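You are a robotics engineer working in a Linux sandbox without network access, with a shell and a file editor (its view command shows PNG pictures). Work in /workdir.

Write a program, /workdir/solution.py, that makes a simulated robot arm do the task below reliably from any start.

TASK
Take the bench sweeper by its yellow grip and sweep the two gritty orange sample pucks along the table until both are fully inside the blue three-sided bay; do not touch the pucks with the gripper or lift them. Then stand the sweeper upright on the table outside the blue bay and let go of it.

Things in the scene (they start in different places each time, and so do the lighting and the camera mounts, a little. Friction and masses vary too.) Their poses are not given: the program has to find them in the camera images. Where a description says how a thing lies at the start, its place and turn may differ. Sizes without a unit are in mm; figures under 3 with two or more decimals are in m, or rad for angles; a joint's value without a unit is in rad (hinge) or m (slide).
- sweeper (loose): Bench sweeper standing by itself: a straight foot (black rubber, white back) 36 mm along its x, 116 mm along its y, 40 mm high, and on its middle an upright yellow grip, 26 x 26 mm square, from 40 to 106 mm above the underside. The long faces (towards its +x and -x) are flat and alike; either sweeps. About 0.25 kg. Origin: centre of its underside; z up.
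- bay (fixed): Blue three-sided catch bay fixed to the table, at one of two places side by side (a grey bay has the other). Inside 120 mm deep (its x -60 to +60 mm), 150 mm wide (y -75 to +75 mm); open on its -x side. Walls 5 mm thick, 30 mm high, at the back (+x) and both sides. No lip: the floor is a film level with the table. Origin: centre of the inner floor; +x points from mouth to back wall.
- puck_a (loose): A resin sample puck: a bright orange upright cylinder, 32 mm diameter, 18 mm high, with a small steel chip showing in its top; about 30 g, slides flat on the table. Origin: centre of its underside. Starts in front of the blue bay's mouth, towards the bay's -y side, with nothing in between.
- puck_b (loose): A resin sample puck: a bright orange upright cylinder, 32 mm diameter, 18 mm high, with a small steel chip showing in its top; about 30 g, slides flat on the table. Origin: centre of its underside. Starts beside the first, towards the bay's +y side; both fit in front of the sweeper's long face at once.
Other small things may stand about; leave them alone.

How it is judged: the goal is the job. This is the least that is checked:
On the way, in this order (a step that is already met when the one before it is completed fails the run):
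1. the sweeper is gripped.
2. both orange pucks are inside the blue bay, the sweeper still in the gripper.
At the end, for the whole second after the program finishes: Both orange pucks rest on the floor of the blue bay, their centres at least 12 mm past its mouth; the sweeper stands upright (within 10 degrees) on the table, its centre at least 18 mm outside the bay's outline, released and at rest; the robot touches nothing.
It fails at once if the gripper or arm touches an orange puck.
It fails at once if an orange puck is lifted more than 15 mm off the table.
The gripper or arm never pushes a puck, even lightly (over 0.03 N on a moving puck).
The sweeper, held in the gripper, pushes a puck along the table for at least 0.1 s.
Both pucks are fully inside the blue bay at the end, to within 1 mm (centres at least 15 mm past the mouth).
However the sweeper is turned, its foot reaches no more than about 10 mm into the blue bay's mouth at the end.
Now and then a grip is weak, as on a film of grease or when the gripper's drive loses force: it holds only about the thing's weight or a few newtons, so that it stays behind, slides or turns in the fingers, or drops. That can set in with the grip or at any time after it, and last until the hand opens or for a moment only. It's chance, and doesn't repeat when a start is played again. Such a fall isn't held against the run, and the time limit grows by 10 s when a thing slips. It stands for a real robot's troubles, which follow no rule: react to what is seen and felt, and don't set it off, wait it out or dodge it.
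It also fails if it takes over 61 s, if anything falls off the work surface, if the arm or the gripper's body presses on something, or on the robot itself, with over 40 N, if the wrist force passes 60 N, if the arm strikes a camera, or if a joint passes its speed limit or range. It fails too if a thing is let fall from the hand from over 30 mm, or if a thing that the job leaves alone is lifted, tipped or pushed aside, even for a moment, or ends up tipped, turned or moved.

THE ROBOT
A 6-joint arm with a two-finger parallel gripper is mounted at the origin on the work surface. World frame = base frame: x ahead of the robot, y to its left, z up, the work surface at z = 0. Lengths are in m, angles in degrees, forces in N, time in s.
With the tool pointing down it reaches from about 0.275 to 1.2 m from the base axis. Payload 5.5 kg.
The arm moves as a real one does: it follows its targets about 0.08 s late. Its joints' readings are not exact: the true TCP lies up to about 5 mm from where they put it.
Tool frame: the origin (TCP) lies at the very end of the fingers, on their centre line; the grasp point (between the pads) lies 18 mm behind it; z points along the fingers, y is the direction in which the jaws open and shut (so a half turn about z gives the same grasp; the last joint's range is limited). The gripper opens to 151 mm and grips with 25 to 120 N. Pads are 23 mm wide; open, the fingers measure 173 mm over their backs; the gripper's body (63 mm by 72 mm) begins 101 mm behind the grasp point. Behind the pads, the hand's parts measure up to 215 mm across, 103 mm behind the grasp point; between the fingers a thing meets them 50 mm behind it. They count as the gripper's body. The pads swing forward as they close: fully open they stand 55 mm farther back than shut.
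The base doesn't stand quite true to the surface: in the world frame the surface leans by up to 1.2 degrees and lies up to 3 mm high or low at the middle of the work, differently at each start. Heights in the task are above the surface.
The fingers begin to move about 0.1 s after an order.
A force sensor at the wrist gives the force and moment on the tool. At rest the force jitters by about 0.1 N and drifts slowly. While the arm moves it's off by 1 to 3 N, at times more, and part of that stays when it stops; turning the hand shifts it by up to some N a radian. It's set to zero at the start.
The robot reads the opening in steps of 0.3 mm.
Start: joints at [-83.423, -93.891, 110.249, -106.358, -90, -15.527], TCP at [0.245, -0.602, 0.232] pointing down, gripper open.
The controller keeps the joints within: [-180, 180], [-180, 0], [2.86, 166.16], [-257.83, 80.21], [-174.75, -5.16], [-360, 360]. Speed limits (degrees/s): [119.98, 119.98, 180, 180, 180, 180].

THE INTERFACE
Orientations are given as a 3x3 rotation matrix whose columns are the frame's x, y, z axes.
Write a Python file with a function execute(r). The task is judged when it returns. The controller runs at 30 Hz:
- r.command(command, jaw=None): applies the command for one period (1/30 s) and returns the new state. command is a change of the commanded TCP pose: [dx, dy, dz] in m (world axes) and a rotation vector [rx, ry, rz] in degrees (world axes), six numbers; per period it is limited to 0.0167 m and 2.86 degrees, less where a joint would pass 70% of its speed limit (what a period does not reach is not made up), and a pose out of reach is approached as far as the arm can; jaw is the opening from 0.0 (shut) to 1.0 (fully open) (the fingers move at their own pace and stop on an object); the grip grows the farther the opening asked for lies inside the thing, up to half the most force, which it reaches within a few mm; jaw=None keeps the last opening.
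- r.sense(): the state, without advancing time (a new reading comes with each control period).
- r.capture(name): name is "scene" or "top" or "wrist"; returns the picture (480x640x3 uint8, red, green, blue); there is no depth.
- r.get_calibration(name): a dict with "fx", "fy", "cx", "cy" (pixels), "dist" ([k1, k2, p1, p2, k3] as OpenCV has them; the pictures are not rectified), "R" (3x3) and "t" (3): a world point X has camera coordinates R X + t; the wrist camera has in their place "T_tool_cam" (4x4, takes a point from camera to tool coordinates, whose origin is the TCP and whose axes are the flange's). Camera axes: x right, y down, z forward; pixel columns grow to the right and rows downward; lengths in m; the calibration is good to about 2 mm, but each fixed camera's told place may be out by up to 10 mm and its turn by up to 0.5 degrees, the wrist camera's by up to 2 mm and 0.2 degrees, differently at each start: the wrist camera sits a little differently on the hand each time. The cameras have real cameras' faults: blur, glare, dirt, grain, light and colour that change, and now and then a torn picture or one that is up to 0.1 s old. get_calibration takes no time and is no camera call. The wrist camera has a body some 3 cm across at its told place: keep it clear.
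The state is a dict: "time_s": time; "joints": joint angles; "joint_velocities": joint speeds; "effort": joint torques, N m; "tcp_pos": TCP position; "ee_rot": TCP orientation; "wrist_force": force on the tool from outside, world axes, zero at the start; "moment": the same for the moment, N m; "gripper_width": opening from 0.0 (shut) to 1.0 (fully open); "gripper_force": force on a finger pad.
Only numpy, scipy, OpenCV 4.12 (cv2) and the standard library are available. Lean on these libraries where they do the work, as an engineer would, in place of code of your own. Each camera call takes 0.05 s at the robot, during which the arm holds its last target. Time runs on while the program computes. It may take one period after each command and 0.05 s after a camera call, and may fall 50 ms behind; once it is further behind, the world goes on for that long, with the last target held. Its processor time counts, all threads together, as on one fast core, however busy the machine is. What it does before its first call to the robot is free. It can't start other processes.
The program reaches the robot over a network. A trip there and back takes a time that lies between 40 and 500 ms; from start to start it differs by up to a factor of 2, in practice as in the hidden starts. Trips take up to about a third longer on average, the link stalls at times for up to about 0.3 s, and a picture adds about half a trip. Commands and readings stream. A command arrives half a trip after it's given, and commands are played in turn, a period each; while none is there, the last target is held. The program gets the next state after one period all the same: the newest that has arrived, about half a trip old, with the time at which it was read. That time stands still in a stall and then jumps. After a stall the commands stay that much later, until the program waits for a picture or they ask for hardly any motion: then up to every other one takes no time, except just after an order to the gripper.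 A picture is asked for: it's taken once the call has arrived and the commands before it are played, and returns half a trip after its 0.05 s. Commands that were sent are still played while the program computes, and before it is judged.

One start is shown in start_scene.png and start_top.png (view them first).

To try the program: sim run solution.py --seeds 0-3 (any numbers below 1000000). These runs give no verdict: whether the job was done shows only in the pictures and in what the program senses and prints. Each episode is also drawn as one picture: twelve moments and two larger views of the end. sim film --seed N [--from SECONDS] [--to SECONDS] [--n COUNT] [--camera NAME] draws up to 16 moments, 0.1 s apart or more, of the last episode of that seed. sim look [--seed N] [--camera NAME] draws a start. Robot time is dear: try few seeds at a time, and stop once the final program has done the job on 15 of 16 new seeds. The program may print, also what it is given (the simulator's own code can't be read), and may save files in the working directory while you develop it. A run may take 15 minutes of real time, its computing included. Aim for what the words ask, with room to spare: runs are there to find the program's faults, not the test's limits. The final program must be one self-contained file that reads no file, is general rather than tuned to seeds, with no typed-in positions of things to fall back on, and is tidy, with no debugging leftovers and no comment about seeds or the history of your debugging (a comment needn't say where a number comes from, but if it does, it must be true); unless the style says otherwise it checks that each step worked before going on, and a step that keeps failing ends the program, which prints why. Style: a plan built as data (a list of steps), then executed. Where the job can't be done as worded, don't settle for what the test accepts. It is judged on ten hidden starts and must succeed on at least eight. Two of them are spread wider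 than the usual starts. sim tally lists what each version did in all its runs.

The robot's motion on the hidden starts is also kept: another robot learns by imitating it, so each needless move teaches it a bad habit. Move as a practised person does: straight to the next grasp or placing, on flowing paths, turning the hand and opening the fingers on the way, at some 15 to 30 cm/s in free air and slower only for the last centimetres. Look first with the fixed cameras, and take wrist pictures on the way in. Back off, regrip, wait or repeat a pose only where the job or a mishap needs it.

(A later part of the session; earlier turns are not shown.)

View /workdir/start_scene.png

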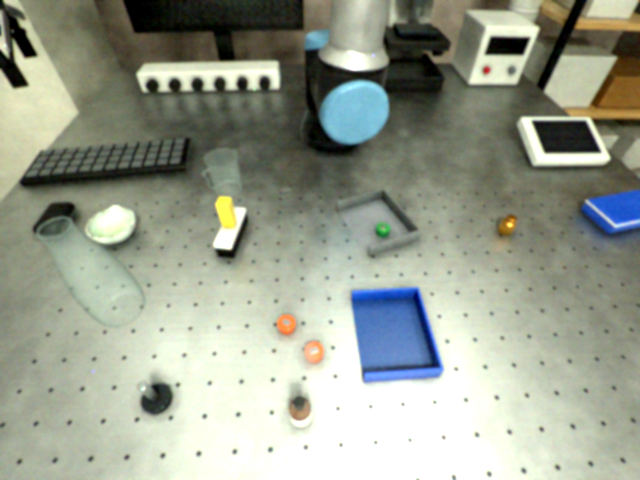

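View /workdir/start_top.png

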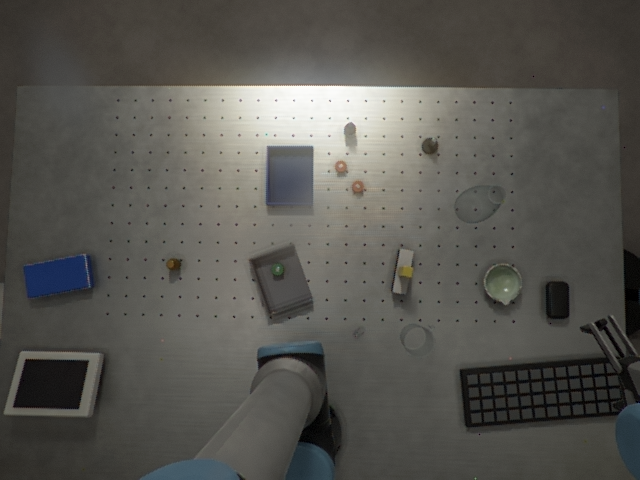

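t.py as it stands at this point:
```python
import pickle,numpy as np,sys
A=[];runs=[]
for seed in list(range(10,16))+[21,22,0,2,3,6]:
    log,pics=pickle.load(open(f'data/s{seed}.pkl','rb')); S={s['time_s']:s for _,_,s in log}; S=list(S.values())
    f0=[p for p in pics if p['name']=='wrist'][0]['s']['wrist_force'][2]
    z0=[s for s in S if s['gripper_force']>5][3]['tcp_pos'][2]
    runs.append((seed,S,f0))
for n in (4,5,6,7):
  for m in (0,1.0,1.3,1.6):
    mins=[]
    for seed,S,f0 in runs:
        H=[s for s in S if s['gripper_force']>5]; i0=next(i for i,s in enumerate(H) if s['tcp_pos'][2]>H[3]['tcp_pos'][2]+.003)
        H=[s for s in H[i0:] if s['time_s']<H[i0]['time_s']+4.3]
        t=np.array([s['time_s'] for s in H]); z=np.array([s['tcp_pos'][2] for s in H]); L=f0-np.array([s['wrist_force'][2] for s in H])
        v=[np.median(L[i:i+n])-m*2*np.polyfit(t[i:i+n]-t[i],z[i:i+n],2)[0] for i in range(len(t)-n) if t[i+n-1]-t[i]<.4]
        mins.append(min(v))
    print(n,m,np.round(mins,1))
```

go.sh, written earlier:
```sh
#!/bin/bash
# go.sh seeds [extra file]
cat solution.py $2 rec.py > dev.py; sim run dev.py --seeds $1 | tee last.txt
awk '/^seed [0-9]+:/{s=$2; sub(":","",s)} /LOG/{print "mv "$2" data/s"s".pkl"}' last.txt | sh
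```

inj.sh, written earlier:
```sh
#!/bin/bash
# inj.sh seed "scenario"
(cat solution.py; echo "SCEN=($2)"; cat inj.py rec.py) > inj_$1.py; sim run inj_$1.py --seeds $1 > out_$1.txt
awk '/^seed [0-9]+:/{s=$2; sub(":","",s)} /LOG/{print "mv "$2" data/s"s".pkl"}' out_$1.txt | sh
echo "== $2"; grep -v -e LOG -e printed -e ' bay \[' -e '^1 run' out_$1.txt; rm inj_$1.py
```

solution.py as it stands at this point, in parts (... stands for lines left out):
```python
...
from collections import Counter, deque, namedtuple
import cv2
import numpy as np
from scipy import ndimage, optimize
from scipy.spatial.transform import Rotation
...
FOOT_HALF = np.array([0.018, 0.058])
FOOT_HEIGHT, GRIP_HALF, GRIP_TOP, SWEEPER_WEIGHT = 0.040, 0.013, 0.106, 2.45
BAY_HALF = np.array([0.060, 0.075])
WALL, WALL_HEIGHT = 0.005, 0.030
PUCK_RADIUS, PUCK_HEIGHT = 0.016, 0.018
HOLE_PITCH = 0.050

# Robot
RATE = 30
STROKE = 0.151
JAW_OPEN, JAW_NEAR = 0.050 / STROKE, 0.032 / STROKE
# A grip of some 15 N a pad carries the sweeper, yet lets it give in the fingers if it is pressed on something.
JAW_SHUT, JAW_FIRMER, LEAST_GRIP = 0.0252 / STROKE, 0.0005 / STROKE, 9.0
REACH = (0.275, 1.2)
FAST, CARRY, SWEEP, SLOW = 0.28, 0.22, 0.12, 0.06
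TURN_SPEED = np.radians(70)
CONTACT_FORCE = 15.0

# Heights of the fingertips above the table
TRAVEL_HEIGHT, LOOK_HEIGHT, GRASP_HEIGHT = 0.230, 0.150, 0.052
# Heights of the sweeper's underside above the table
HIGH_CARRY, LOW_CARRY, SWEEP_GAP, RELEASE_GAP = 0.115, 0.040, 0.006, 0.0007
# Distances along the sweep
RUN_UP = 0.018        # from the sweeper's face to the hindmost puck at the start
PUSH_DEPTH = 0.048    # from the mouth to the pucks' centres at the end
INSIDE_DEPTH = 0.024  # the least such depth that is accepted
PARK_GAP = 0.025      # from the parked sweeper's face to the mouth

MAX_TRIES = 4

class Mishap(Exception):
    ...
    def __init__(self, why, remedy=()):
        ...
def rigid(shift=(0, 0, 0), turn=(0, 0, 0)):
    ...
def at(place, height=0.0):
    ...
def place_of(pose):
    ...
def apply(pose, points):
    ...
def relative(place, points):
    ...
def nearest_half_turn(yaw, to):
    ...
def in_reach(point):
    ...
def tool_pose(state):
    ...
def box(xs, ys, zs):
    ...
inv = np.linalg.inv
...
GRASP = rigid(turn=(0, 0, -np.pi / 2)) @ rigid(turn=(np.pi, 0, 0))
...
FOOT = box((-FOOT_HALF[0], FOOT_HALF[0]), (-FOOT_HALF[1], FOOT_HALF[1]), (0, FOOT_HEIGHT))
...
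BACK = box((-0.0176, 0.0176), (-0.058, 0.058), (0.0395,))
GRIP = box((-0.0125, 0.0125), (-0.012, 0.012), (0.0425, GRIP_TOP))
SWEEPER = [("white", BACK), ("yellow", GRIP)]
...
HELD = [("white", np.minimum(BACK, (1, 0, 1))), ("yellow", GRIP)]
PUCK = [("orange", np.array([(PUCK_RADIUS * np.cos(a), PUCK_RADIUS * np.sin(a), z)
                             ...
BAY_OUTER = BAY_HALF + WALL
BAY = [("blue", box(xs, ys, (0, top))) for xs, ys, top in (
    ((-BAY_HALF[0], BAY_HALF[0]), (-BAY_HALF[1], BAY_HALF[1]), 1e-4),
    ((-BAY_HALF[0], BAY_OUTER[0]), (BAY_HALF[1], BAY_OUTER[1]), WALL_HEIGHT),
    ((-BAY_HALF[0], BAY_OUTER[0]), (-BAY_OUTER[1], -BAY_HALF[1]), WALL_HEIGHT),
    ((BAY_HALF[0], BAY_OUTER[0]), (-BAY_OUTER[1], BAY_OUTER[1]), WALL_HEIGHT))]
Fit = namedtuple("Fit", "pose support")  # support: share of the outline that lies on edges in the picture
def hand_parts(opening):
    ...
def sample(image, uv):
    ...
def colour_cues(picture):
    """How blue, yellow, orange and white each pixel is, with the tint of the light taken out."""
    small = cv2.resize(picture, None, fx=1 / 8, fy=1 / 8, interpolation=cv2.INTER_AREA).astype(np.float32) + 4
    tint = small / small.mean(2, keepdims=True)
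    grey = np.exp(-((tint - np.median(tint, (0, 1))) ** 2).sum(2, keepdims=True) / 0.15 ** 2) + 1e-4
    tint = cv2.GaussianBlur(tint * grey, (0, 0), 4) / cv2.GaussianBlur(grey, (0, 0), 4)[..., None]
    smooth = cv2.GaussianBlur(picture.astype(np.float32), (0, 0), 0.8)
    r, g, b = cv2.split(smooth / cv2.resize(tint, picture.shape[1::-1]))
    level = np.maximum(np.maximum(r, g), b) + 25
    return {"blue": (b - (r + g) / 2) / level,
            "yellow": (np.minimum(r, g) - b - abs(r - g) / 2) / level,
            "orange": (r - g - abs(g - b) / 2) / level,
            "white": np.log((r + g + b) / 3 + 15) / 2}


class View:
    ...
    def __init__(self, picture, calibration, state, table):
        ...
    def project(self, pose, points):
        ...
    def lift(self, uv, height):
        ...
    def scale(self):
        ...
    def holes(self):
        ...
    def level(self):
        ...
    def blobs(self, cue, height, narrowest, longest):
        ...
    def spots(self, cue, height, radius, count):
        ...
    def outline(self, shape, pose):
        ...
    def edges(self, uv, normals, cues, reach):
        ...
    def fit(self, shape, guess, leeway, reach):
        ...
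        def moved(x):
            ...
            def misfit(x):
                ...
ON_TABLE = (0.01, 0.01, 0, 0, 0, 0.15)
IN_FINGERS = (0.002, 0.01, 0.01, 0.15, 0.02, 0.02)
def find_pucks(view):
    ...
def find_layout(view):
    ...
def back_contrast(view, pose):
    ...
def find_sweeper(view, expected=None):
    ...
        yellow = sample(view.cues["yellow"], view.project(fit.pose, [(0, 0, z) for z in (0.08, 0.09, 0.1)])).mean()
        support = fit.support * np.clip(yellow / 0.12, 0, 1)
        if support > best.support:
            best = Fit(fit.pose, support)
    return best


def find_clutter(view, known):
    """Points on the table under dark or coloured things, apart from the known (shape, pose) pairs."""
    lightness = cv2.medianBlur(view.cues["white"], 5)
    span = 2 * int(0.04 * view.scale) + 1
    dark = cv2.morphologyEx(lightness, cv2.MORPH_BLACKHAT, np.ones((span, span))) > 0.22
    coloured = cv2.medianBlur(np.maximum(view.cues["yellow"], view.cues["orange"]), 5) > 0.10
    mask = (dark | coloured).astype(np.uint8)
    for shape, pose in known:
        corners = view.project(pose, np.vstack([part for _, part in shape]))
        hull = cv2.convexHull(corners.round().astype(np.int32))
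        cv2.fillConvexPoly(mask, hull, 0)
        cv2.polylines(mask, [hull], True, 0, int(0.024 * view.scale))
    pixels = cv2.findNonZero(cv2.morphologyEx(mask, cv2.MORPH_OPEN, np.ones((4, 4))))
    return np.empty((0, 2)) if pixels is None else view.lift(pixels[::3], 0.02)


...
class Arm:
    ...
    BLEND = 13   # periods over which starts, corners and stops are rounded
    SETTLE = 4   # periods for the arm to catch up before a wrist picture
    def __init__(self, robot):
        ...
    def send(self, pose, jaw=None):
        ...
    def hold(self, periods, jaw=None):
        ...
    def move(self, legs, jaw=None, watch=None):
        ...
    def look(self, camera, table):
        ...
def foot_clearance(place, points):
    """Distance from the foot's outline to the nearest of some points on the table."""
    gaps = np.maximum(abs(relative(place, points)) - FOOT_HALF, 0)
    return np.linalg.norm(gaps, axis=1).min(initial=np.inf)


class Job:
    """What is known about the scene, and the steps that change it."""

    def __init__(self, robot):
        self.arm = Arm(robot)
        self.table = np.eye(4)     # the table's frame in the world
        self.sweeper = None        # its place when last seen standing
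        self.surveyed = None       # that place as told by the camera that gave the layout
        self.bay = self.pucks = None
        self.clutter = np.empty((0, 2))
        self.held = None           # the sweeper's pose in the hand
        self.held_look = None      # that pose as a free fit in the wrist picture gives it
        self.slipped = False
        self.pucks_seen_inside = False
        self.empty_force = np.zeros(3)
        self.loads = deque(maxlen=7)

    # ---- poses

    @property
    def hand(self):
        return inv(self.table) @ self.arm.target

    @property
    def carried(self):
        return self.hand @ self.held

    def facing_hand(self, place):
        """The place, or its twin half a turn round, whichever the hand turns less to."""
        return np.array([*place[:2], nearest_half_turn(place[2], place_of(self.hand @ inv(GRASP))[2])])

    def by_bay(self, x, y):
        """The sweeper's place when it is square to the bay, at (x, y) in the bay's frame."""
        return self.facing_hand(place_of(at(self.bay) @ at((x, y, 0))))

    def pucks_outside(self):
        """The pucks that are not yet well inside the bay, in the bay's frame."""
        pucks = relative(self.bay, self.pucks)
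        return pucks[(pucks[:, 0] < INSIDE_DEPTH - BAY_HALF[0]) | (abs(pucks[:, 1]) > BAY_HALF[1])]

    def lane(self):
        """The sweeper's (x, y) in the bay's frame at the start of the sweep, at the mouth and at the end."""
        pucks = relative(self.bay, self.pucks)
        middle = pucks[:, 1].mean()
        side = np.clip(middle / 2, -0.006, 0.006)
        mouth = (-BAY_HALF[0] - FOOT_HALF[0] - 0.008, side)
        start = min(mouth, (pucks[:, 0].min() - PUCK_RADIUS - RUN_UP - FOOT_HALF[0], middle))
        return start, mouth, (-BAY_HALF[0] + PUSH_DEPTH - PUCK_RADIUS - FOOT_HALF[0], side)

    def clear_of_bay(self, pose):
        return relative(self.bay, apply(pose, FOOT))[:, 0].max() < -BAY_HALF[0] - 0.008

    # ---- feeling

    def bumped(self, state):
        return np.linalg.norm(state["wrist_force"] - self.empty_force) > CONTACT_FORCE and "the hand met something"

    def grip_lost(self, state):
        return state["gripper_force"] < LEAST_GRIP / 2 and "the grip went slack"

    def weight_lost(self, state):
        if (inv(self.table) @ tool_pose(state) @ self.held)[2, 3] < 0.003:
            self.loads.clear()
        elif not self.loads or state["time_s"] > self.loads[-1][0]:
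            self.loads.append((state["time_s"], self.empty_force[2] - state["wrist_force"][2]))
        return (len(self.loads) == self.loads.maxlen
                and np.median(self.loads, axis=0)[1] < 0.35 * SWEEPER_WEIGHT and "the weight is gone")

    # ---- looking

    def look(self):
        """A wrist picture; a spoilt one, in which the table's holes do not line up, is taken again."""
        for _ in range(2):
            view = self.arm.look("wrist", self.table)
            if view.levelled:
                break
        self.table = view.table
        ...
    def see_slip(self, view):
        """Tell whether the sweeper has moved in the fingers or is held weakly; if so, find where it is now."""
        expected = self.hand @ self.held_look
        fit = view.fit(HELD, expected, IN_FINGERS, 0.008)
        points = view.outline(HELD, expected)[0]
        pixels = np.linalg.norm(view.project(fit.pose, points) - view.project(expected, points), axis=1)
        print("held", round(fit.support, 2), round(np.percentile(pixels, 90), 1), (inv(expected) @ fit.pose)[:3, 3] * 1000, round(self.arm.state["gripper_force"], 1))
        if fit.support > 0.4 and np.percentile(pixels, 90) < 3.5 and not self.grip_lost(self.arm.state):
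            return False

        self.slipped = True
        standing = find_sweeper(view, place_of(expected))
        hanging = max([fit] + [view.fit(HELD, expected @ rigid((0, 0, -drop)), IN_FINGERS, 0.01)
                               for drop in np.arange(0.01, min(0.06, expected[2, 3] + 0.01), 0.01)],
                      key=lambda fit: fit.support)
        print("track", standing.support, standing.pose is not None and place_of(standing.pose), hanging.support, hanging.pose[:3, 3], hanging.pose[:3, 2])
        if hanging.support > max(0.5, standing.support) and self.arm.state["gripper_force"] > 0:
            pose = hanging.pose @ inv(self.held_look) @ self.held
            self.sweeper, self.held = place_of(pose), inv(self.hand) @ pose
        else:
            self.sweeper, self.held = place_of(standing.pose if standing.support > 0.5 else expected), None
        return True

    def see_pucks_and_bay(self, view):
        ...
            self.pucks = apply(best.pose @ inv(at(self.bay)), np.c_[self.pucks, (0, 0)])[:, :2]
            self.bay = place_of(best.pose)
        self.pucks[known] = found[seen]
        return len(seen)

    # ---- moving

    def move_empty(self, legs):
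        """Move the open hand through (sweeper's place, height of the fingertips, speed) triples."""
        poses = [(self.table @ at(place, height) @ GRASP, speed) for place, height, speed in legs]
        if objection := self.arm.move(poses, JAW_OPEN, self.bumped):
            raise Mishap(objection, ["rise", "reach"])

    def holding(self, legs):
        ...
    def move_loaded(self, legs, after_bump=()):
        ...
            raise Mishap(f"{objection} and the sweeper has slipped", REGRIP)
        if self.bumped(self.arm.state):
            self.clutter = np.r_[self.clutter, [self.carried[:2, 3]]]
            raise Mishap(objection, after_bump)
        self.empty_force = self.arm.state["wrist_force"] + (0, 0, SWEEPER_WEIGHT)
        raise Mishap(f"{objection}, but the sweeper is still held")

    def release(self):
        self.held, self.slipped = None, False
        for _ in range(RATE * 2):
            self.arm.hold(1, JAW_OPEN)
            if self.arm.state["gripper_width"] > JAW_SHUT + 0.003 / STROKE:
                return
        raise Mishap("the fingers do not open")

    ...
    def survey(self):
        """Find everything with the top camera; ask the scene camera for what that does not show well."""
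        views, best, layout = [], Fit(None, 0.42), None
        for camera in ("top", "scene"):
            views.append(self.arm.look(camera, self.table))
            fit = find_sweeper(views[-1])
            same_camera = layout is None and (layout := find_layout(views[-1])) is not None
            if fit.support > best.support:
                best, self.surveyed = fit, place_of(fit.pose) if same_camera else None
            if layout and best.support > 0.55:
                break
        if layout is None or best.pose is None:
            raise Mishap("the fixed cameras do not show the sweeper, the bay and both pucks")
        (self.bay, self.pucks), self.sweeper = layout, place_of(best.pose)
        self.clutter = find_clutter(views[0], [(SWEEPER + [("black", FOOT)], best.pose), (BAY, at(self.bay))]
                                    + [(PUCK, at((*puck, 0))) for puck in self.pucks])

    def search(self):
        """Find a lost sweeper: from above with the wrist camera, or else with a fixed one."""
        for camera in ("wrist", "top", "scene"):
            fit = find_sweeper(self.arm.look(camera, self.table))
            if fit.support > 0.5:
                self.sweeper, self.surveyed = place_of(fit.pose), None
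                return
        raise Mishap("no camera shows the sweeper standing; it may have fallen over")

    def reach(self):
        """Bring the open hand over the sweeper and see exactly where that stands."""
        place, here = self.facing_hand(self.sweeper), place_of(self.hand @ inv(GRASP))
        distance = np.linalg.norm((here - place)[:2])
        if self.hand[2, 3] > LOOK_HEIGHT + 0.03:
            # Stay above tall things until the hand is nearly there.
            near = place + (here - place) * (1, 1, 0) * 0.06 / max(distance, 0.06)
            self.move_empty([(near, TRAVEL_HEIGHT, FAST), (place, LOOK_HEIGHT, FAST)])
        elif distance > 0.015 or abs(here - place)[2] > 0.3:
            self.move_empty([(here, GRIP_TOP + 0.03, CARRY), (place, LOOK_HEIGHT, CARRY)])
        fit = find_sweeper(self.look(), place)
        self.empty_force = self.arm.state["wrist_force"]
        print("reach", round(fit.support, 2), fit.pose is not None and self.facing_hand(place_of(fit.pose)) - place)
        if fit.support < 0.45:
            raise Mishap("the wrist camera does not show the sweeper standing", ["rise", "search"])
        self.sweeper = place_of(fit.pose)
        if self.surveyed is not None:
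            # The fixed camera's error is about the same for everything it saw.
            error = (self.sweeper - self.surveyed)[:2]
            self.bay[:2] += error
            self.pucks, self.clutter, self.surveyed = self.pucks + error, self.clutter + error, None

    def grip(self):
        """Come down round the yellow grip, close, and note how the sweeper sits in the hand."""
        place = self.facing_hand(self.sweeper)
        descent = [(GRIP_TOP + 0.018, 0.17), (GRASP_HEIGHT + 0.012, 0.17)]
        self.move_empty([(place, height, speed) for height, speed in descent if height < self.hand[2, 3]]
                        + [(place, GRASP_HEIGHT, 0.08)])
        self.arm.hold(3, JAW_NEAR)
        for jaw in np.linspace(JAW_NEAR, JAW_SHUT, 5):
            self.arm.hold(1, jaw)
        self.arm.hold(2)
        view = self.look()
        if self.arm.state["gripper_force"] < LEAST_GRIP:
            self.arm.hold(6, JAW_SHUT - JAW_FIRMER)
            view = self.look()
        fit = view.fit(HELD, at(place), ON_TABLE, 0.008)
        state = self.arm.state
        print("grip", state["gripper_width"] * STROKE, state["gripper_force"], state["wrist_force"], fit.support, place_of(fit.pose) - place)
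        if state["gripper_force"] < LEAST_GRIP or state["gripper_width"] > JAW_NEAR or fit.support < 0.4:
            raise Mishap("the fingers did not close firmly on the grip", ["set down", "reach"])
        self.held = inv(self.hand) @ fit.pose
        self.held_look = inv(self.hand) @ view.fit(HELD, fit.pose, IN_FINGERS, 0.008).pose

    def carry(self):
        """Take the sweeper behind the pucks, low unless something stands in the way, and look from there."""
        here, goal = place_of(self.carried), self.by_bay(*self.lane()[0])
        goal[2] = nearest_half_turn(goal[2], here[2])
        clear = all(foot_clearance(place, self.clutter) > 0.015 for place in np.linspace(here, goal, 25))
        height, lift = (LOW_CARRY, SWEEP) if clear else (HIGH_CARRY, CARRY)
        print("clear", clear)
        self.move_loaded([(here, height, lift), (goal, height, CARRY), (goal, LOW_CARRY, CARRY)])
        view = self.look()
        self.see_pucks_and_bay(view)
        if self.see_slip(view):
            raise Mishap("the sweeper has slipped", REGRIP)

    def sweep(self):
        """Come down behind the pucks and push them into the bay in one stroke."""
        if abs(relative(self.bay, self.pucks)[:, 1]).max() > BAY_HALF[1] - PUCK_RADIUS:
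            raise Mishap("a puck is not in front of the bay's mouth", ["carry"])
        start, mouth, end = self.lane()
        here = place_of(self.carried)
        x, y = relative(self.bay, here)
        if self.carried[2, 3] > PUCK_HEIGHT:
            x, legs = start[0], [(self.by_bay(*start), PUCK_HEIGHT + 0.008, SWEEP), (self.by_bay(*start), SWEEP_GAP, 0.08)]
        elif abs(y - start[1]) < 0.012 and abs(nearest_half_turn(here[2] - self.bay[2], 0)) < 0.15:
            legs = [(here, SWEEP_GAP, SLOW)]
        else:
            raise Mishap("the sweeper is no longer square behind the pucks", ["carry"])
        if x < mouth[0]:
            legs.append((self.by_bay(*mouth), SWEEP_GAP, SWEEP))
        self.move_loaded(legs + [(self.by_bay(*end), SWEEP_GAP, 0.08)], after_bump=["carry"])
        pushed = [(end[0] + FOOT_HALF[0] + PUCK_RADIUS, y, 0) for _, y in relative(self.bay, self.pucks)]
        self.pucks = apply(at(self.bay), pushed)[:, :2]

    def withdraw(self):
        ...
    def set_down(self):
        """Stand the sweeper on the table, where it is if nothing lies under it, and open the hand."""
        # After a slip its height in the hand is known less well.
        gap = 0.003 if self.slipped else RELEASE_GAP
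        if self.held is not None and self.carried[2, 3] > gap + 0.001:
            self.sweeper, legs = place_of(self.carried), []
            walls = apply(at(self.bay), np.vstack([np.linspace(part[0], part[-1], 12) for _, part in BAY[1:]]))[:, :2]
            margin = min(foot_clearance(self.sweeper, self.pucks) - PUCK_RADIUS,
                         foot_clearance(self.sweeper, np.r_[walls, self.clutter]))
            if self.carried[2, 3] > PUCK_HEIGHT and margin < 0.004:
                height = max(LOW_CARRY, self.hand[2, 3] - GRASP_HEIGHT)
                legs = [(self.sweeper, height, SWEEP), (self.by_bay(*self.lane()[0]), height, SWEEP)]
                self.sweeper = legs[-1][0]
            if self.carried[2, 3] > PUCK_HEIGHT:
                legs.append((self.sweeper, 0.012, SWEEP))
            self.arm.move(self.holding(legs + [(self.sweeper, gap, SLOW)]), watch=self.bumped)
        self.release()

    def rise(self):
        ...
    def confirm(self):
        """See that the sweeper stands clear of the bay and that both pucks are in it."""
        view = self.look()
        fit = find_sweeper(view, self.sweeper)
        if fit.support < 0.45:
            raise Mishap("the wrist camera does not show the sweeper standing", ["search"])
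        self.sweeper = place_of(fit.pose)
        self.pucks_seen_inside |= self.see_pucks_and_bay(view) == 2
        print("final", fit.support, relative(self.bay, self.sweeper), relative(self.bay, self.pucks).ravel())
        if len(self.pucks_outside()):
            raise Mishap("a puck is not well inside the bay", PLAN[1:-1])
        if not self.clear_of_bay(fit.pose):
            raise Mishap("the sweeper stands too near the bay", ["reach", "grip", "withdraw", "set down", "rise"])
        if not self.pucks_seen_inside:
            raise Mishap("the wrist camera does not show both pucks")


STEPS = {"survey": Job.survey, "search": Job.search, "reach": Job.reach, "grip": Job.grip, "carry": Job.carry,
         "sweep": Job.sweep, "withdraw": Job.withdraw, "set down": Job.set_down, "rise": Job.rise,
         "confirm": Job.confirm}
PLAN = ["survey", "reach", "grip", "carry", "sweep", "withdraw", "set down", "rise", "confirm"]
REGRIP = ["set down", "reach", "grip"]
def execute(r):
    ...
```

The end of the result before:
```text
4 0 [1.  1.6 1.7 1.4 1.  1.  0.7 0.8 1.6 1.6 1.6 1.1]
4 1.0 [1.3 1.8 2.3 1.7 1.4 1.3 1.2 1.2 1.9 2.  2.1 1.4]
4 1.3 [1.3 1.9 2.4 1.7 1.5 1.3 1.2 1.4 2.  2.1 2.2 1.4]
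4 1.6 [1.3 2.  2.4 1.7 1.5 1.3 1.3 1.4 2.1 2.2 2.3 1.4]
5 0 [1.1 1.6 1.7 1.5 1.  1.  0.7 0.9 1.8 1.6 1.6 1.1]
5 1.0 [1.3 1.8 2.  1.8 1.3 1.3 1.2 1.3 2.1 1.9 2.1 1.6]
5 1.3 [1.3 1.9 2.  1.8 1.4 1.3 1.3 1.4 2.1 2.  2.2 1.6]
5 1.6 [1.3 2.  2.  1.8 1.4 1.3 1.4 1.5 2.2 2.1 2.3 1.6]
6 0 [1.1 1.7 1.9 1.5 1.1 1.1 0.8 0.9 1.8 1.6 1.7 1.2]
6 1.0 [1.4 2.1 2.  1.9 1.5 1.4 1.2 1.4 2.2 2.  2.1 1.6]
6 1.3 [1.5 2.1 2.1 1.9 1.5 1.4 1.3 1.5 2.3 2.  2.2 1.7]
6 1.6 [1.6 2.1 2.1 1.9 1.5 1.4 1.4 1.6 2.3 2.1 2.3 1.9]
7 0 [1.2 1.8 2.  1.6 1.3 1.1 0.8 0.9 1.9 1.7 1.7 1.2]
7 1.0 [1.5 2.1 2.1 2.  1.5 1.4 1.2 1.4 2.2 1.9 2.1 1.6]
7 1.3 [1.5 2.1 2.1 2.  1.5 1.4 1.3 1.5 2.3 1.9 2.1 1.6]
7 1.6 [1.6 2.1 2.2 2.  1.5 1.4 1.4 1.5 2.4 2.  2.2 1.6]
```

```bash
cd /workdir; python3 - <<'E'
s=open('solution.py').read()
def rep(a,b):
    global s
    assert s.count(a)==1,(s.count(a),a); s=s.replace(a,b)
rep('''# A grip of some 15 N a pad carries the sweeper, yet lets it give in the fingers if it is pressed on something.
JAW_SHUT, JAW_FIRMER, LEAST_GRIP = 0.0252 / STROKE, 0.0005 / STROKE, 9.0''','''# Some 9 N a pad carry the sweeper, yet let it give in the fingers if it is pressed on something.
JAW_SHUT, JAW_FIRMER = 0.02552 / STROKE, 0.0003 / STROKE
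JAW_PINCH = 0.02585 / STROKE  # so light that the sweeper can swivel between the pads
FIRM_GRIP, SLACK_GRIP = 6.5, 4.5
HAND_MASS = 1.6''')
rep("state[\"gripper_force\"] < LEAST_GRIP / 2","state[\"gripper_force\"] < SLACK_GRIP")
s=s.replace("LEAST_GRIP","FIRM_GRIP")
rep("0.28, 0.22, 0.12, 0.06","0.28, 0.19, 0.12, 0.06")
rep("0.230, 0.150, 0.052","0.230, 0.150, 0.048")
rep("0.115, 0.040, 0.006, 0.0007","0.110, 0.038, 0.006, 0.0007")
rep("deque(maxlen=7)","deque(maxlen=6)")
a=s.index("    def weight_lost"); b=s.index("    # ---- looking")
s=s[:a]+'''    def weight_lost(self, state):
        if (inv(self.table) @ tool_pose(state) @ self.held)[2, 3] < 0.003:
            self.loads.clear()
        elif not self.loads or state["time_s"] > self.loads[-1][0]:
            self.loads.append((state["time_s"], state["tcp_pos"][2], self.empty_force[2] - state["wrist_force"][2]))
        if len(self.loads) < self.loads.maxlen:
            return False
        times, heights, loads = np.transpose(self.loads)
        inertia = HAND_MASS * 2 * np.polyfit(times - times[0], heights, 2)[0]
        return np.median(loads) - inertia < 0.35 * SWEEPER_WEIGHT and "the weight is gone"

'''+s[b:]
rep('''PUCK = [(''','''# Fallen on a long face: the origin is on the underside's lower edge and the grip points along x.
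LYING = rigid((0, 0, FOOT_HALF[0]), (0, np.pi / 2, 0))
FALLEN = [("black", apply(LYING, np.minimum(FOOT, (1, 1, 0.031)))), ("yellow", apply(LYING, GRIP))]
PUCK = [(''')
rep('''    return {"blue"''','''    lightness = np.log((r + g + b) / 3 + 15) / 2
    return {"blue"''')
rep('''"white": np.log((r + g + b) / 3 + 15) / 2}''','''"white": lightness, "black": -lightness}''')
rep("How blue, yellow, orange and white each","How blue, yellow, orange, white and black each")
rep('''def find_clutter''','''def find_fallen_sweeper(view):
    """The best fit of the sweeper lying on a long face, with its black foot beside a yellow patch."""
    face = box((0.008, 0.022), np.linspace(-0.05, 0.05, 7), (2 * FOOT_HALF[0],))
    fits = [Fit(None, 0.0)]
    for place in view.spots("yellow", FOOT_HALF[0], 0.02, 3):
        guesses = [at((*place[:2], yaw)) @ rigid((-GRIP[:, 2].mean(), 0, 0)) for yaw in np.radians(np.arange(0, 360, 6))]
        pixels = [view.project(pose, face) for pose in guesses]
        darkness = [np.mean(sample(view.cues["black"], uv) - sample(view.unseen, uv)) for uv in pixels]
        fits.append(view.fit(FALLEN, guesses[np.argmax(darkness)], ON_TABLE, 0.012))
    return max(fits, key=lambda fit: fit.support)


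def find_clutter''')
a=s.index("    def search"); b=s.index("    def reach")
s=s[:a]+'''    def search(self):
        """Find a lost sweeper: from above with the wrist camera, or else with a fixed one."""
        for camera in ("wrist", "top", "scene"):
            view = self.arm.look(camera, self.table)
            standing, fallen = find_sweeper(view), find_fallen_sweeper(view)
            print("search", camera, standing.support, fallen.support)
            best = max(standing, fallen, key=lambda fit: fit.support)
            if best.support > 0.5:
                self.sweeper, self.surveyed = place_of(best.pose), None
                if best is fallen:
                    raise Mishap("the sweeper has fallen over", ["set upright", "rise"])
                return
        raise Mishap("no camera shows the sweeper")

    def set_upright(self):
        """Pinch the fallen sweeper's grip near its end and swing it up over the edge of its foot."""
        radius = GRIP_TOP - 0.016

        def pinch(angle):
            """The hand's place and height for a rise of the sweeper by an angle."""
            shorter = radius - 0.002 * np.sin(angle)  # keeps the foot's edge on the table
            x, _, z = apply(rigid(turn=(0, -angle, 0)), (shorter, 0, FOOT_HALF[0]))
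            return self.facing_hand(place_of(at(self.sweeper) @ at((x, 0, np.pi / 2)))), z - 0.013

        self.move_empty([(pinch(0)[0], LOOK_HEIGHT, CARRY)])
        view = self.look()
        fit = find_fallen_sweeper(view)
        self.see_pucks_and_bay(view)
        if fit.support < 0.5:
            raise Mishap("the wrist camera does not show the fallen sweeper")
        self.sweeper = place_of(fit.pose)
        place, height = pinch(0)
        if np.linalg.norm(np.r_[self.pucks, self.walls()] - place[:2], axis=1).min() < 0.06:
            raise Mishap("there is no room for the fingers beside the fallen sweeper")
        self.move_empty([(place, 0.06, CARRY), (place, 0.02, SWEEP), (place, height, SLOW)])
        self.close(JAW_PINCH)
        self.arm.hold(Arm.SETTLE)
        self.move_empty([(*pinch(angle), 0.09) for angle in np.radians(np.linspace(0, 88, 12))], JAW_PINCH)
        self.release()

'''+s[b:]
rep('''    def move_empty(self, legs):
        """Move the open hand through''','''    def move_empty(self, legs, jaw=JAW_OPEN):
        """Move the hand through''')
s=s.replace("move_empty","move_hand")
rep("self.arm.move(poses, JAW_OPEN, self.bumped)","self.arm.move(poses, jaw, self.bumped)")
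rep('''raise Mishap(objection, ["rise", "reach"])''','''raise Mishap(objection, ["rise", "search", "reach"])''')
rep('''        self.arm.hold(3, JAW_NEAR)
        for jaw in np.linspace(JAW_NEAR, JAW_SHUT, 5):
            self.arm.hold(1, jaw)
        self.arm.hold(2)
''','''        self.close(JAW_SHUT)
''')
rep('''    def release(self):''','''    def close(self, jaw):
        """Close the fingers, gently over the last millimetres."""
        for opening in np.r_[[JAW_NEAR] * 3, np.linspace(JAW_NEAR, jaw, 5), [jaw] * 2]:
            self.arm.hold(1, opening)

    def release(self):''')
rep('''            walls = apply(at(self.bay), np.vstack([np.linspace(part[0], part[-1], 12) for _, part in BAY[1:]]))[:, :2]
''','')
rep("np.r_[walls, self.clutter]","np.r_[self.walls(), self.clutter]")
rep('''    def clear_of_bay''','''    def walls(self):
        """Points along the bay's walls."""
        return apply(at(self.bay), np.vstack([np.linspace(part[0], part[-1], 12) for _, part in BAY[1:]]))[:, :2]

    def clear_of_bay''')
rep('''"confirm": Job.confirm}''','''"confirm": Job.confirm, "set upright": Job.set_upright}''')
rep('''        if self.arm.state["gripper_force"] < FIRM_GRIP:
''','''        if SLACK_GRIP < self.arm.state["gripper_force"] < FIRM_GRIP:
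''')
open('solution.py','w').write(s)
E
./inj.sh 20 "'sweep',8,2,27,1,0"; ./inj.sh 47 "'carry',30,3,27,1,0";  ./inj.sh 23 "'carry',30,999,26.3,1,1"
```

```text
== 'sweep',8,2,27,1,0
seed 20: ran (17.63 s, 0.62 s of it while the program computed)
  peaks (forces smoothed over 0.04 s; joint_speed as a share of its limit): {'wrist_N': 58.38, 'joint_speed': 0.48}
    0.00 survey
    0.18 reach
    reach 0.92 [-0.0026  0.0079 -0.001 ]
    2.85 grip
    grip 0.02567500663129974 9.287045896053314 [-1.0659  0.7446  2.3695] 0.926605504587156 [ 0.0003 -0.0004 -0.0061]
    4.72 carry
    clear True
    held 0.9 0.8 [ 0.7657 -0.3152 -0.0596] 9.2
    7.17 sweep
    held 0.93 10.6 [ 6.4408  1.4696 -5.8087] 20.9
    track 0.8061224 [ 0.5441 -0.0467 -1.512 ] 0.9368696224344807 [ 0.5441 -0.0487  0.005 ] [-0.0284  0.019   0.9994]
    sweep: the hand met something and the sweeper has slipped.
    8.45 set down
    8.81 reach
    reach 0.94 [ 0.001  -0.0006 -0.002 ]
    9.21 grip
    grip 0.02567500663129974 9.092829823493958 [0.4041 0.726  1.6362] 0.9608176196063006 [-0.0003 -0.0004 -0.0037]
    10.53 sweep
    12.75 withdraw
    held 0.96 1.1 [ 0.3514 -0.0913 -0.7086] 9.0
    pucks [-0.0095  0.025  -0.0093 -0.0194] gap 0.005682485517091718
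    13.94 set down
    14.80 rise
    15.76 confirm
    final 0.95103014 [-0.1017  0.0005] [-0.0098  0.025  -0.01   -0.0198]
    Done: both pucks are in the bay and the sweeper stands outside it.
seed 20 drawn, picture: /workdir/pics/film_30_20.png
== 'carry',30,3,27,1,0
seed 47: stopped at 6.55 s: the force at the wrist passed 60 N (6.55 s, 0.22 s of it while the program computed)
  peaks (forces smoothed over 0.04 s; joint_speed as a share of its limit): {'wrist_N': 61.8, 'joint_speed': 0.32}
    0.00 survey
    0.23 reach
    reach 0.99 [-0.0113 -0.0113  0.0063]
    2.87 grip
    grip 0.02567500663129974 9.231007844209671 [0.1853 1.1292 1.878 ] 0.9543173175902581 [ 0.0007  0.0009 -0.0024]
    4.91 carry
    clear True
seed 47 drawn, picture: /workdir/pics/film_31_47.png
== 'carry',30,999,26.3,1,1
seed 23: ran (18.7 s, 0.66 s of it while the program computed)
  peaks (forces smoothed over 0.04 s; joint_speed as a share of its limit): {'wrist_N': 4.14, 'joint_speed': 0.36}
    0.00 survey
    0.16 reach
    reach 0.94 [-0.0038  0.0071  0.0075]
    2.90 grip
    grip 0.02567500663129974 9.142379611730576 [0.561  0.8511 0.8069] 0.8922591579349145 [ 0.0003 -0.0002  0.0001]
    4.72 carry
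    clear False
    held 0.11 9.9 [ -0.7059  -7.0985 -15.1203] 15.0
    track 0.22173862 [ 0.5179 -0.1886  0.2869] 0.22495161310658965 [ 0.4893 -0.1401 -0.0056] [-0.0081 -0.0115  0.9999]
    carry: the weight is gone and the sweeper has slipped.
    6.54 set down
    6.95 reach
    reach 0.8 [ 0.039  -0.0384 -0.4341]
    7.51 grip
    grip 0.02567500663129974 9.17487770318985 [0.1277 0.9937 0.6401] 0.8633464342456753 [ 0.0011 -0.0007 -0.0088]
    9.62 carry
    clear True
    held 0.93 0.7 [-0.1504 -0.0882 -1.4063] 9.1
    11.42 sweep
    13.88 withdraw
    held 0.89 1.1 [-0.8678 -0.0018 -1.0585] 9.2
    pucks [-0.0102  0.0238 -0.0096 -0.0257] gap 0.005627944293347044
    15.05 set down
    15.90 rise
    16.88 confirm
    final 0.98922527 [-0.1018  0.0002] [-0.0101  0.0241 -0.0096 -0.0257]
    Done: both pucks are in the bay and the sweeper stands outside it.
seed 23 drawn, picture: /workdir/pics/film_32_23.png
```

```bash
cd /workdir; cat > t.py <<'E'
import pickle,numpy as np
np.set_printoptions(precision=4,suppress=True,linewidth=200)
log,_=pickle.load(open('data/s20.pkl','rb'))
for c,j,s in log:
    if 7.3<s['time_s']<8.6: print(round(s['time_s'],2),s['tcp_pos'],s['wrist_force'].round(1),round(s['gripper_force'],1),round(s['gripper_width']*151,1),np.array(c[:3])*30)
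E
python3 t.py; sim film --seed 47 --from 5.8 --to 6.55 --n 8 --camera wrist
```

View /workdir/pics/part_2_47.png

```text
7.33 [ 0.541  -0.0598  0.0868] [ 0.9 -0.9 -2. ] 9.2 25.7 [ 0.0005 -0.0012 -0.0107]
7.38 [ 0.541  -0.0598  0.0868] [ 0.9 -1.  -2.2] 9.2 25.7 [ 0.001  -0.0022 -0.0208]
7.4 [ 0.541  -0.0598  0.0868] [ 0.9 -1.  -2. ] 9.2 25.7 [ 0.0015 -0.0035 -0.0338]
7.43 [ 0.541  -0.0598  0.0868] [ 0.9 -1.  -2. ] 9.2 25.7 [ 0.002  -0.0046 -0.048 ]
7.46 [ 0.541  -0.0598  0.0868] [ 0.9 -1.1 -2.1] 9.2 25.7 [ 0.0024 -0.0055 -0.0618]
7.49 [ 0.541  -0.0598  0.0867] [ 0.9 -1.  -1.8] 9.2 25.7 [ 0.0026 -0.006  -0.0737]
7.54 [ 0.5411 -0.0599  0.0863] [ 0.8 -0.9 -1.7] 9.2 25.7 [ 0.0026 -0.0059 -0.0823]
7.58 [ 0.5412 -0.06    0.0855] [ 1.  -1.2 -1.7] 9.2 25.7 [ 0.0024 -0.0054 -0.0872]
7.62 [ 0.5413 -0.0601  0.0844] [ 1.3 -1.2 -1.7] 9.2 25.7 [ 0.002  -0.0043 -0.0882]
7.65 [ 0.5414 -0.0603  0.0829] [ 1.4 -0.8 -1.5] 9.2 25.7 [ 0.0015 -0.0016 -0.0857]
7.68 [ 0.5414 -0.0605  0.081 ] [ 1.3 -1.2 -2.9] 9.2 25.7 [ 0.001   0.0038 -0.0801]
7.7 [ 0.5414 -0.0605  0.08  ] [ 0.9 -0.5 -2.2] 9.2 25.7 [ 0.0006  0.0124 -0.0726]
7.73 [ 0.5415 -0.0606  0.078 ] [ 0.6 -0.7  0.7] 0.0 26.7 [ 0.0002  0.0244 -0.0638]
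7.78 [ 0.5417 -0.0609  0.075 ] [ 1.  -0.6  0.9] 0.0 27.0 [-0.0002  0.0394 -0.0539]
7.8 [ 0.5418 -0.0611  0.0731] [ 1.3 -0.5  0.5] 0.0 27.0 [-0.0005  0.0561 -0.043 ]
7.83 [ 0.5419 -0.0612  0.0703] [ 2.8 -1.3 -1.1] 7.7 25.9 [-0.0009  0.0732 -0.032 ]
7.87 [ 0.5418 -0.0611  0.0675] [ 1.3 -0.6 -2.9] 9.1 25.7 [-0.0012  0.0889 -0.0219]
7.9 [ 0.5416 -0.0609  0.0647] [-12.7  -1.6  19. ] 12.2 25.7 [-0.0015  0.1018 -0.0135]
7.95 [ 0.5419 -0.0606  0.0618] [-7.  -5.9 24.5] 13.0 25.7 [-0.0013  0.0834 -0.0056]
7.97 [ 0.5424 -0.0602  0.0607] [-5.3 -8.3 23.9] 12.4 25.7 [-0.0009  0.057  -0.0028]
8.01 [ 0.5429 -0.0592  0.0595] [ -4.9 -13.   26.4] 13.8 25.7 [-0.0005  0.0292 -0.001 ]
8.03 [ 0.5432 -0.0583  0.0588] [ -8.3 -17.5  35.2] 18.6 25.9 [0. 0. 0.]
8.07 [ 0.5437 -0.0567  0.0583] [-16.2 -24.2  49.8] 26.8 25.9 [0. 0. 0.]
8.1 [ 0.5442 -0.0548  0.0582] [-20.9 -30.3  60.7] 32.8 25.9 [0. 0. 0.]
8.15 [ 0.5449 -0.0511  0.0582] [-17.  -33.   58.3] 38.2 25.9 [0. 0. 0.]
8.57 [ 0.5445 -0.0453  0.0571] [ -2.3 -19.1  30.4] 20.9 25.9 [0. 0. 0.]
picture: /workdir/pics/part_2_47.png
```

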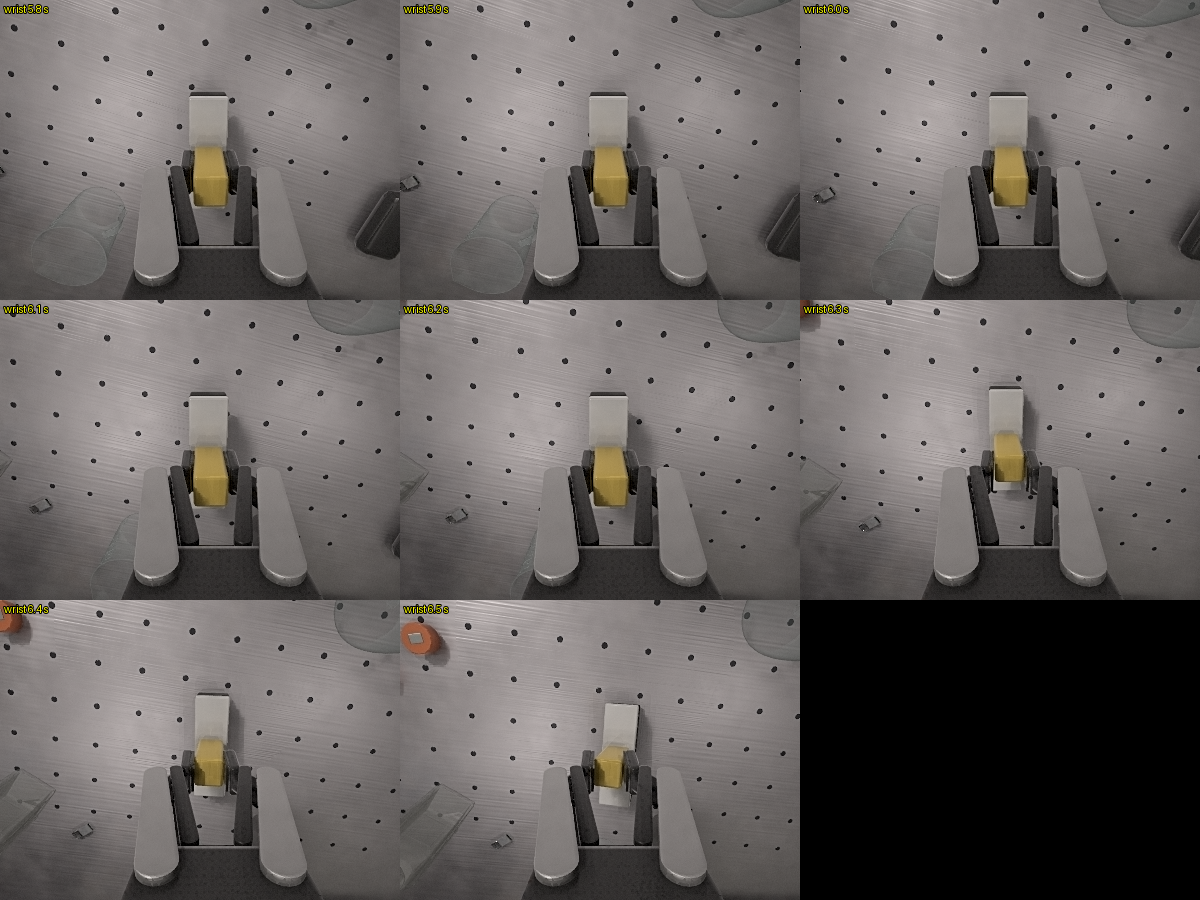

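```bash
cd /workdir; ./inj.sh 24 "'sweep',36,2,27,1,0" | grep -e peaks -e ^seed -e : ; ./inj.sh 25 "'sweep',45,5,26.3,1,0" | grep -e peaks -e ^seed -e :;  ./inj.sh 26 "'withdraw',9,3,26.5,1,0" | grep -e peaks -e ^seed -e :
```

```text
seed 24: ran (18.16 s, 0.65 s of it while the program computed)
  peaks (forces smoothed over 0.04 s; joint_speed as a share of its limit): {'wrist_N': 3.22, 'joint_speed': 0.43}
    sweep: the weight is gone and the sweeper has slipped.
    Done: both pucks are in the bay and the sweeper stands outside it.
seed 24 drawn, picture: /workdir/pics/film_33_24.png
seed 25: ran (17.74 s, 0.74 s of it while the program computed)
  peaks (forces smoothed over 0.04 s; joint_speed as a share of its limit): {'wrist_N': 4.33, 'joint_speed': 0.38}
    sweep: the grip went slack and the sweeper has slipped.
    Done: both pucks are in the bay and the sweeper stands outside it.
seed 25 drawn, picture: /workdir/pics/film_34_25.png
seed 26: ran (17.32 s, 0.69 s of it while the program computed)
  peaks (forces smoothed over 0.04 s; joint_speed as a share of its limit): {'wrist_N': 7.14, 'joint_speed': 0.35}
    withdraw: the weight is gone and the sweeper has slipped.
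    Done: both pucks are in the bay and the sweeper stands outside it.
seed 26 drawn, picture: /workdir/pics/film_35_26.png
```

```bash
cd /workdir; python3 - <<'E'
s=open('solution.py').read()
def rep(a,b):
    global s
    assert s.count(a)==1,(s.count(a),a); s=s.replace(a,b)
rep('''# Heights of the sweeper's underside above the table
HIGH_CARRY, LOW_CARRY, SWEEP_GAP, RELEASE_GAP = 0.110, 0.038, 0.006, 0.0007''','''# Heights of the sweeper's underside above the table. Even the low carry has the fingertips above
# a standing sweeper, for one that is dragged by the very end of its grip jams on the table.
HIGH_CARRY, LOW_CARRY, READY_GAP, SWEEP_GAP, RELEASE_GAP = 0.110, 0.065, 0.009, 0.006, 0.0007''')
rep("RUN_UP = 0.018 ","RUN_UP = 0.022 ")
rep('''        self.clutter = np.empty((0, 2))
        self.held =''','''        self.pucks_sure = False    # whether their places are known well enough to come down behind them
        self.clutter = np.empty((0, 2))
        self.held =''')
rep('''self.clutter + error, None
''','''self.clutter + error, None
            self.pucks_sure = True
''')
rep('''        self.slipped = True
''','''        self.slipped, self.pucks_sure = True, False
''')
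rep("place_of(fit.pose) if same_camera else None","place_of(fit.pose) if same_camera and views[-1].levelled else None")
rep('''        height, lift = (LOW_CARRY, SWEEP) if clear else (HIGH_CARRY, CARRY)
''','''        height = LOW_CARRY if clear else HIGH_CARRY
''')
rep('''        self.move_loaded([(here, height, lift), (goal, height, CARRY), (goal, LOW_CARRY, CARRY)])
''','''        legs = [(here, height, CARRY), (goal, height, CARRY), (goal, WALL_HEIGHT + 0.008, CARRY)]
        self.move_loaded(legs + [(goal, READY_GAP, 0.1)] * self.pucks_sure)
''')
rep('''"""Come down behind the pucks and push them into the bay in one stroke."""''','''"""Push the pucks into the bay in one stroke."""''')
rep("height = max(LOW_CARRY, self.hand[2, 3] - GRASP_HEIGHT)","height = max(LOW_CARRY, self.carried[2, 3])")
rep('''        self.see_pucks_and_bay(view)
        if self.see_slip(view):''','''        print("gap", self.carried[2, 3], self.pucks_sure)
        self.see_pucks_and_bay(view)
        if self.see_slip(view):''')
open('solution.py','w').write(s)
E
cat > x2.py <<'E'

def topple(job):
    a=job.arm; c=job.table@job.carried; edge=c@rigid((SIDE*.018,0,0))
    a.move([(rigid((0,0,.006))@edge@rigid(turn=(0,SIDE*t,0))@inv(edge)@a.target,.1) for t in (0,.2,.4,.6)])
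    job.release(); a.move([(a.target@rigid((0,0,-.09)),.15)]); a.move([(job.table@at(job.facing_hand(job.sweeper),.15)@GRASP,.15)]); job.pucks_sure=False
STEPS['topple']=topple
_e1=execute
def execute(r):
    PLAN[3:3]=['topple','reach','grip']; _e1(r)
E
(echo SIDE=1; cat x2.py) > x3.py; ./go.sh 29 x3.py | grep -v -e LOG -e printed -e ' bay \['
./inj.sh 47 "'carry',32,3,27,1,0"; ./inj.sh 20 "'carry',48,2,27,1,0"; ./inj.sh 33 "'carry',0,999,26.3,1,0"
```

```text
seed 29: ran (20.08 s, 0.64 s of it while the program computed)
  peaks (forces smoothed over 0.04 s; joint_speed as a share of its limit): {'wrist_N': 4.47, 'joint_speed': 0.46}
    0.00 survey
    0.15 reach
    reach 0.74 [-0.0045 -0.001  -0.0088]
    2.84 grip
    grip 0.02567500663129974 9.202818274497986 [-0.7317  0.0791  1.5969] 0.8542738421130236 [ 0.0004  0.0001 -0.0021]
    4.66 topple
    7.92 reach
    reach 0.8 [-0.0001 -0.0003 -0.0178]
    8.28 grip
    grip 0.02567500663129974 9.392824620008469 [-0.4451 -0.253   1.4271] 0.8273161399093542 [0.0004 0.0001 0.0014]
    10.28 carry
    clear True
    gap 0.03875363560769667 False
    held 0.79 1.6 [-0.3644 -0.482  -2.7559] 9.3
    12.67 sweep
    15.28 withdraw
    held 0.82 1.6 [ 0.9263 -0.167  -0.8693] 9.3
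    pucks [-0.0087 -0.0199 -0.0092  0.029 ] gap 0.005795854999443205
    16.43 set down
    17.28 rise
    18.25 confirm
    final 0.8812707 [-0.1014  0.0053] [-0.0095 -0.0203 -0.0094  0.0288]
    Done: both pucks are in the bay and the sweeper stands outside it.
seed 29 drawn, picture: /workdir/pics/film_36_29.png
1 run
== 'carry',32,3,27,1,0
seed 47: ran (21.42 s, 0.78 s of it while the program computed)
  peaks (forces smoothed over 0.04 s; joint_speed as a share of its limit): {'wrist_N': 4.13, 'joint_speed': 0.32}
    0.00 survey
    0.23 reach
    reach 0.99 [-0.0113 -0.0112  0.0059]
    2.86 grip
    grip 0.02567500663129974 9.23122376203537 [0.1196 1.0992 1.8612] 0.9468238118026301 [ 0.0007  0.0008 -0.0004]
    4.91 carry
    clear True
    held 0.06 10.4 [ 5.8687  3.8403 -2.6051] 0.0
    track 0.75609756 [ 0.4231 -0.3162  1.9474] 0.11404741660084856 [ 0.4533 -0.2178  0.0411] [ 0.0192 -0.1189  0.9927]
    carry: the weight is gone and the sweeper has slipped.
    6.99 set down
    7.52 reach
    reach 0.97 [-0.0006 -0.0003 -0.0086]
    9.03 grip
    grip 0.02567500663129974 9.307267516851425 [0.4111 0.8624 1.3087] 0.9695499456687787 [ 0.0008  0.0009 -0.0048]
    10.94 carry
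    clear True
    gap 0.037077629644241744 False
    held 0.83 0.8 [0.297  0.3849 0.2601] 9.2
    13.53 sweep
    16.19 withdraw
    held 0.93 0.5 [-0.3263  0.3804 -0.1199] 9.3
    pucks [-0.0096 -0.023  -0.0095  0.0263] gap 0.0054508606985144495
    17.44 set down
    18.38 rise
    19.36 confirm
    final 0.9445546 [-0.1017  0.0018] [-0.0092 -0.0231 -0.0094  0.0262]
    Done: both pucks are in the bay and the sweeper stands outside it.
seed 47 drawn, picture: /workdir/pics/film_37_47.png
== 'carry',48,2,27,1,0
seed 20: ran (18.73 s, 0.77 s of it while the program computed)
  peaks (forces smoothed over 0.04 s; joint_speed as a share of its limit): {'wrist_N': 32.25, 'joint_speed': 0.48}
    0.00 survey
    0.18 reach
    reach 0.92 [-0.0026  0.0079 -0.001 ]
    2.85 grip
    grip 0.02567500663129974 9.286114275455475 [-0.948   0.9769  2.4592] 0.9357798165137615 [ 0.0003 -0.0005 -0.0063]
    4.73 carry
    clear True
    held 0.92 18.3 [  0.8219   0.2295 -13.3679] 16.2
    track 0.8890744 [ 0.5418 -0.066  -1.5623] 0.9405940594059405 [ 0.5419 -0.0657  0.003 ] [-0.0157 -0.0091  0.9998]
    carry: the grip went slack and the sweeper has slipped.
    7.56 set down
    7.95 reach
    reach 0.93 [0.0011 0.0007 0.0108]
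    8.32 grip
    grip 0.02567500663129974 9.03160035610199 [0.4841 1.0712 1.6688] 0.9591651475318125 [-0.0003 -0.0004 -0.0054]
    9.78 carry
    clear True
    gap 0.038007841631203534 False
    held 0.89 0.6 [ 0.1825 -0.3114 -0.0284] 8.9
    11.12 sweep
    13.83 withdraw
    held 0.96 1.0 [ 0.1817 -0.1782 -0.0011] 9.0
    pucks [-0.0098  0.0232 -0.0094 -0.0207] gap 0.0056465964725483445
    15.02 set down
    15.88 rise
    16.83 confirm
    final 0.9278399 [-0.1018  0.0007] [-0.0104  0.023  -0.0099 -0.0213]
    Done: both pucks are in the bay and the sweeper stands outside it.
seed 20 drawn, picture: /workdir/pics/film_38_20.png
== 'carry',0,999,26.3,1,0
seed 33: ran (18.52 s, 0.71 s of it while the program computed)
  peaks (forces smoothed over 0.04 s; joint_speed as a share of its limit): {'wrist_N': 4.63, 'joint_speed': 0.47}
    0.00 survey
    0.18 reach
    reach 0.95 [-0.0017 -0.0036  0.0075]
    3.01 grip
    grip 0.02567500663129974 9.25070196390152 [-1.5925  0.7018  2.5289] 0.9012672581658181 [ 0.0004 -0.0004 -0.0105]
    4.88 carry
    clear True
    held 0.23 29.1 [ -4.6729  16.4021 -69.1159] 15.0
    track 0.89234674 [ 0.5689 -0.2474  2.9359] 0.5053058306886149 [ 0.5726 -0.2259  0.0046] [-0.0103 -0.0907  0.9958]
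    carry: the weight is gone and the sweeper has slipped.
    5.95 set down
    6.36 reach
    reach 0.88 [ 0.0002 -0.0003  0.002 ]
    6.84 grip
    grip 0.02567500663129974 9.284484386444092 [-0.322   0.2032  1.1097] 0.9197762307197412 [ 0.0005 -0.0004 -0.0079]
    8.51 carry
    clear True
    gap 0.037558237260642606 False
    held 0.86 0.9 [ 0.1187 -0.6757 -1.0853] 9.2
    11.00 sweep
    13.52 withdraw
    held 0.93 0.9 [ 0.2538 -0.1865  0.2367] 9.2
    pucks [-0.0094 -0.0249 -0.0099  0.0232] gap 0.0056524392301126325
    14.77 set down
    15.66 rise
    16.62 confirm
    final 0.9987298 [-0.1019 -0.0011] [-0.0097 -0.0254 -0.0099  0.0231]
    Done: both pucks are in the bay and the sweeper stands outside it.
seed 33 drawn, picture: /workdir/pics/film_39_33.png
```

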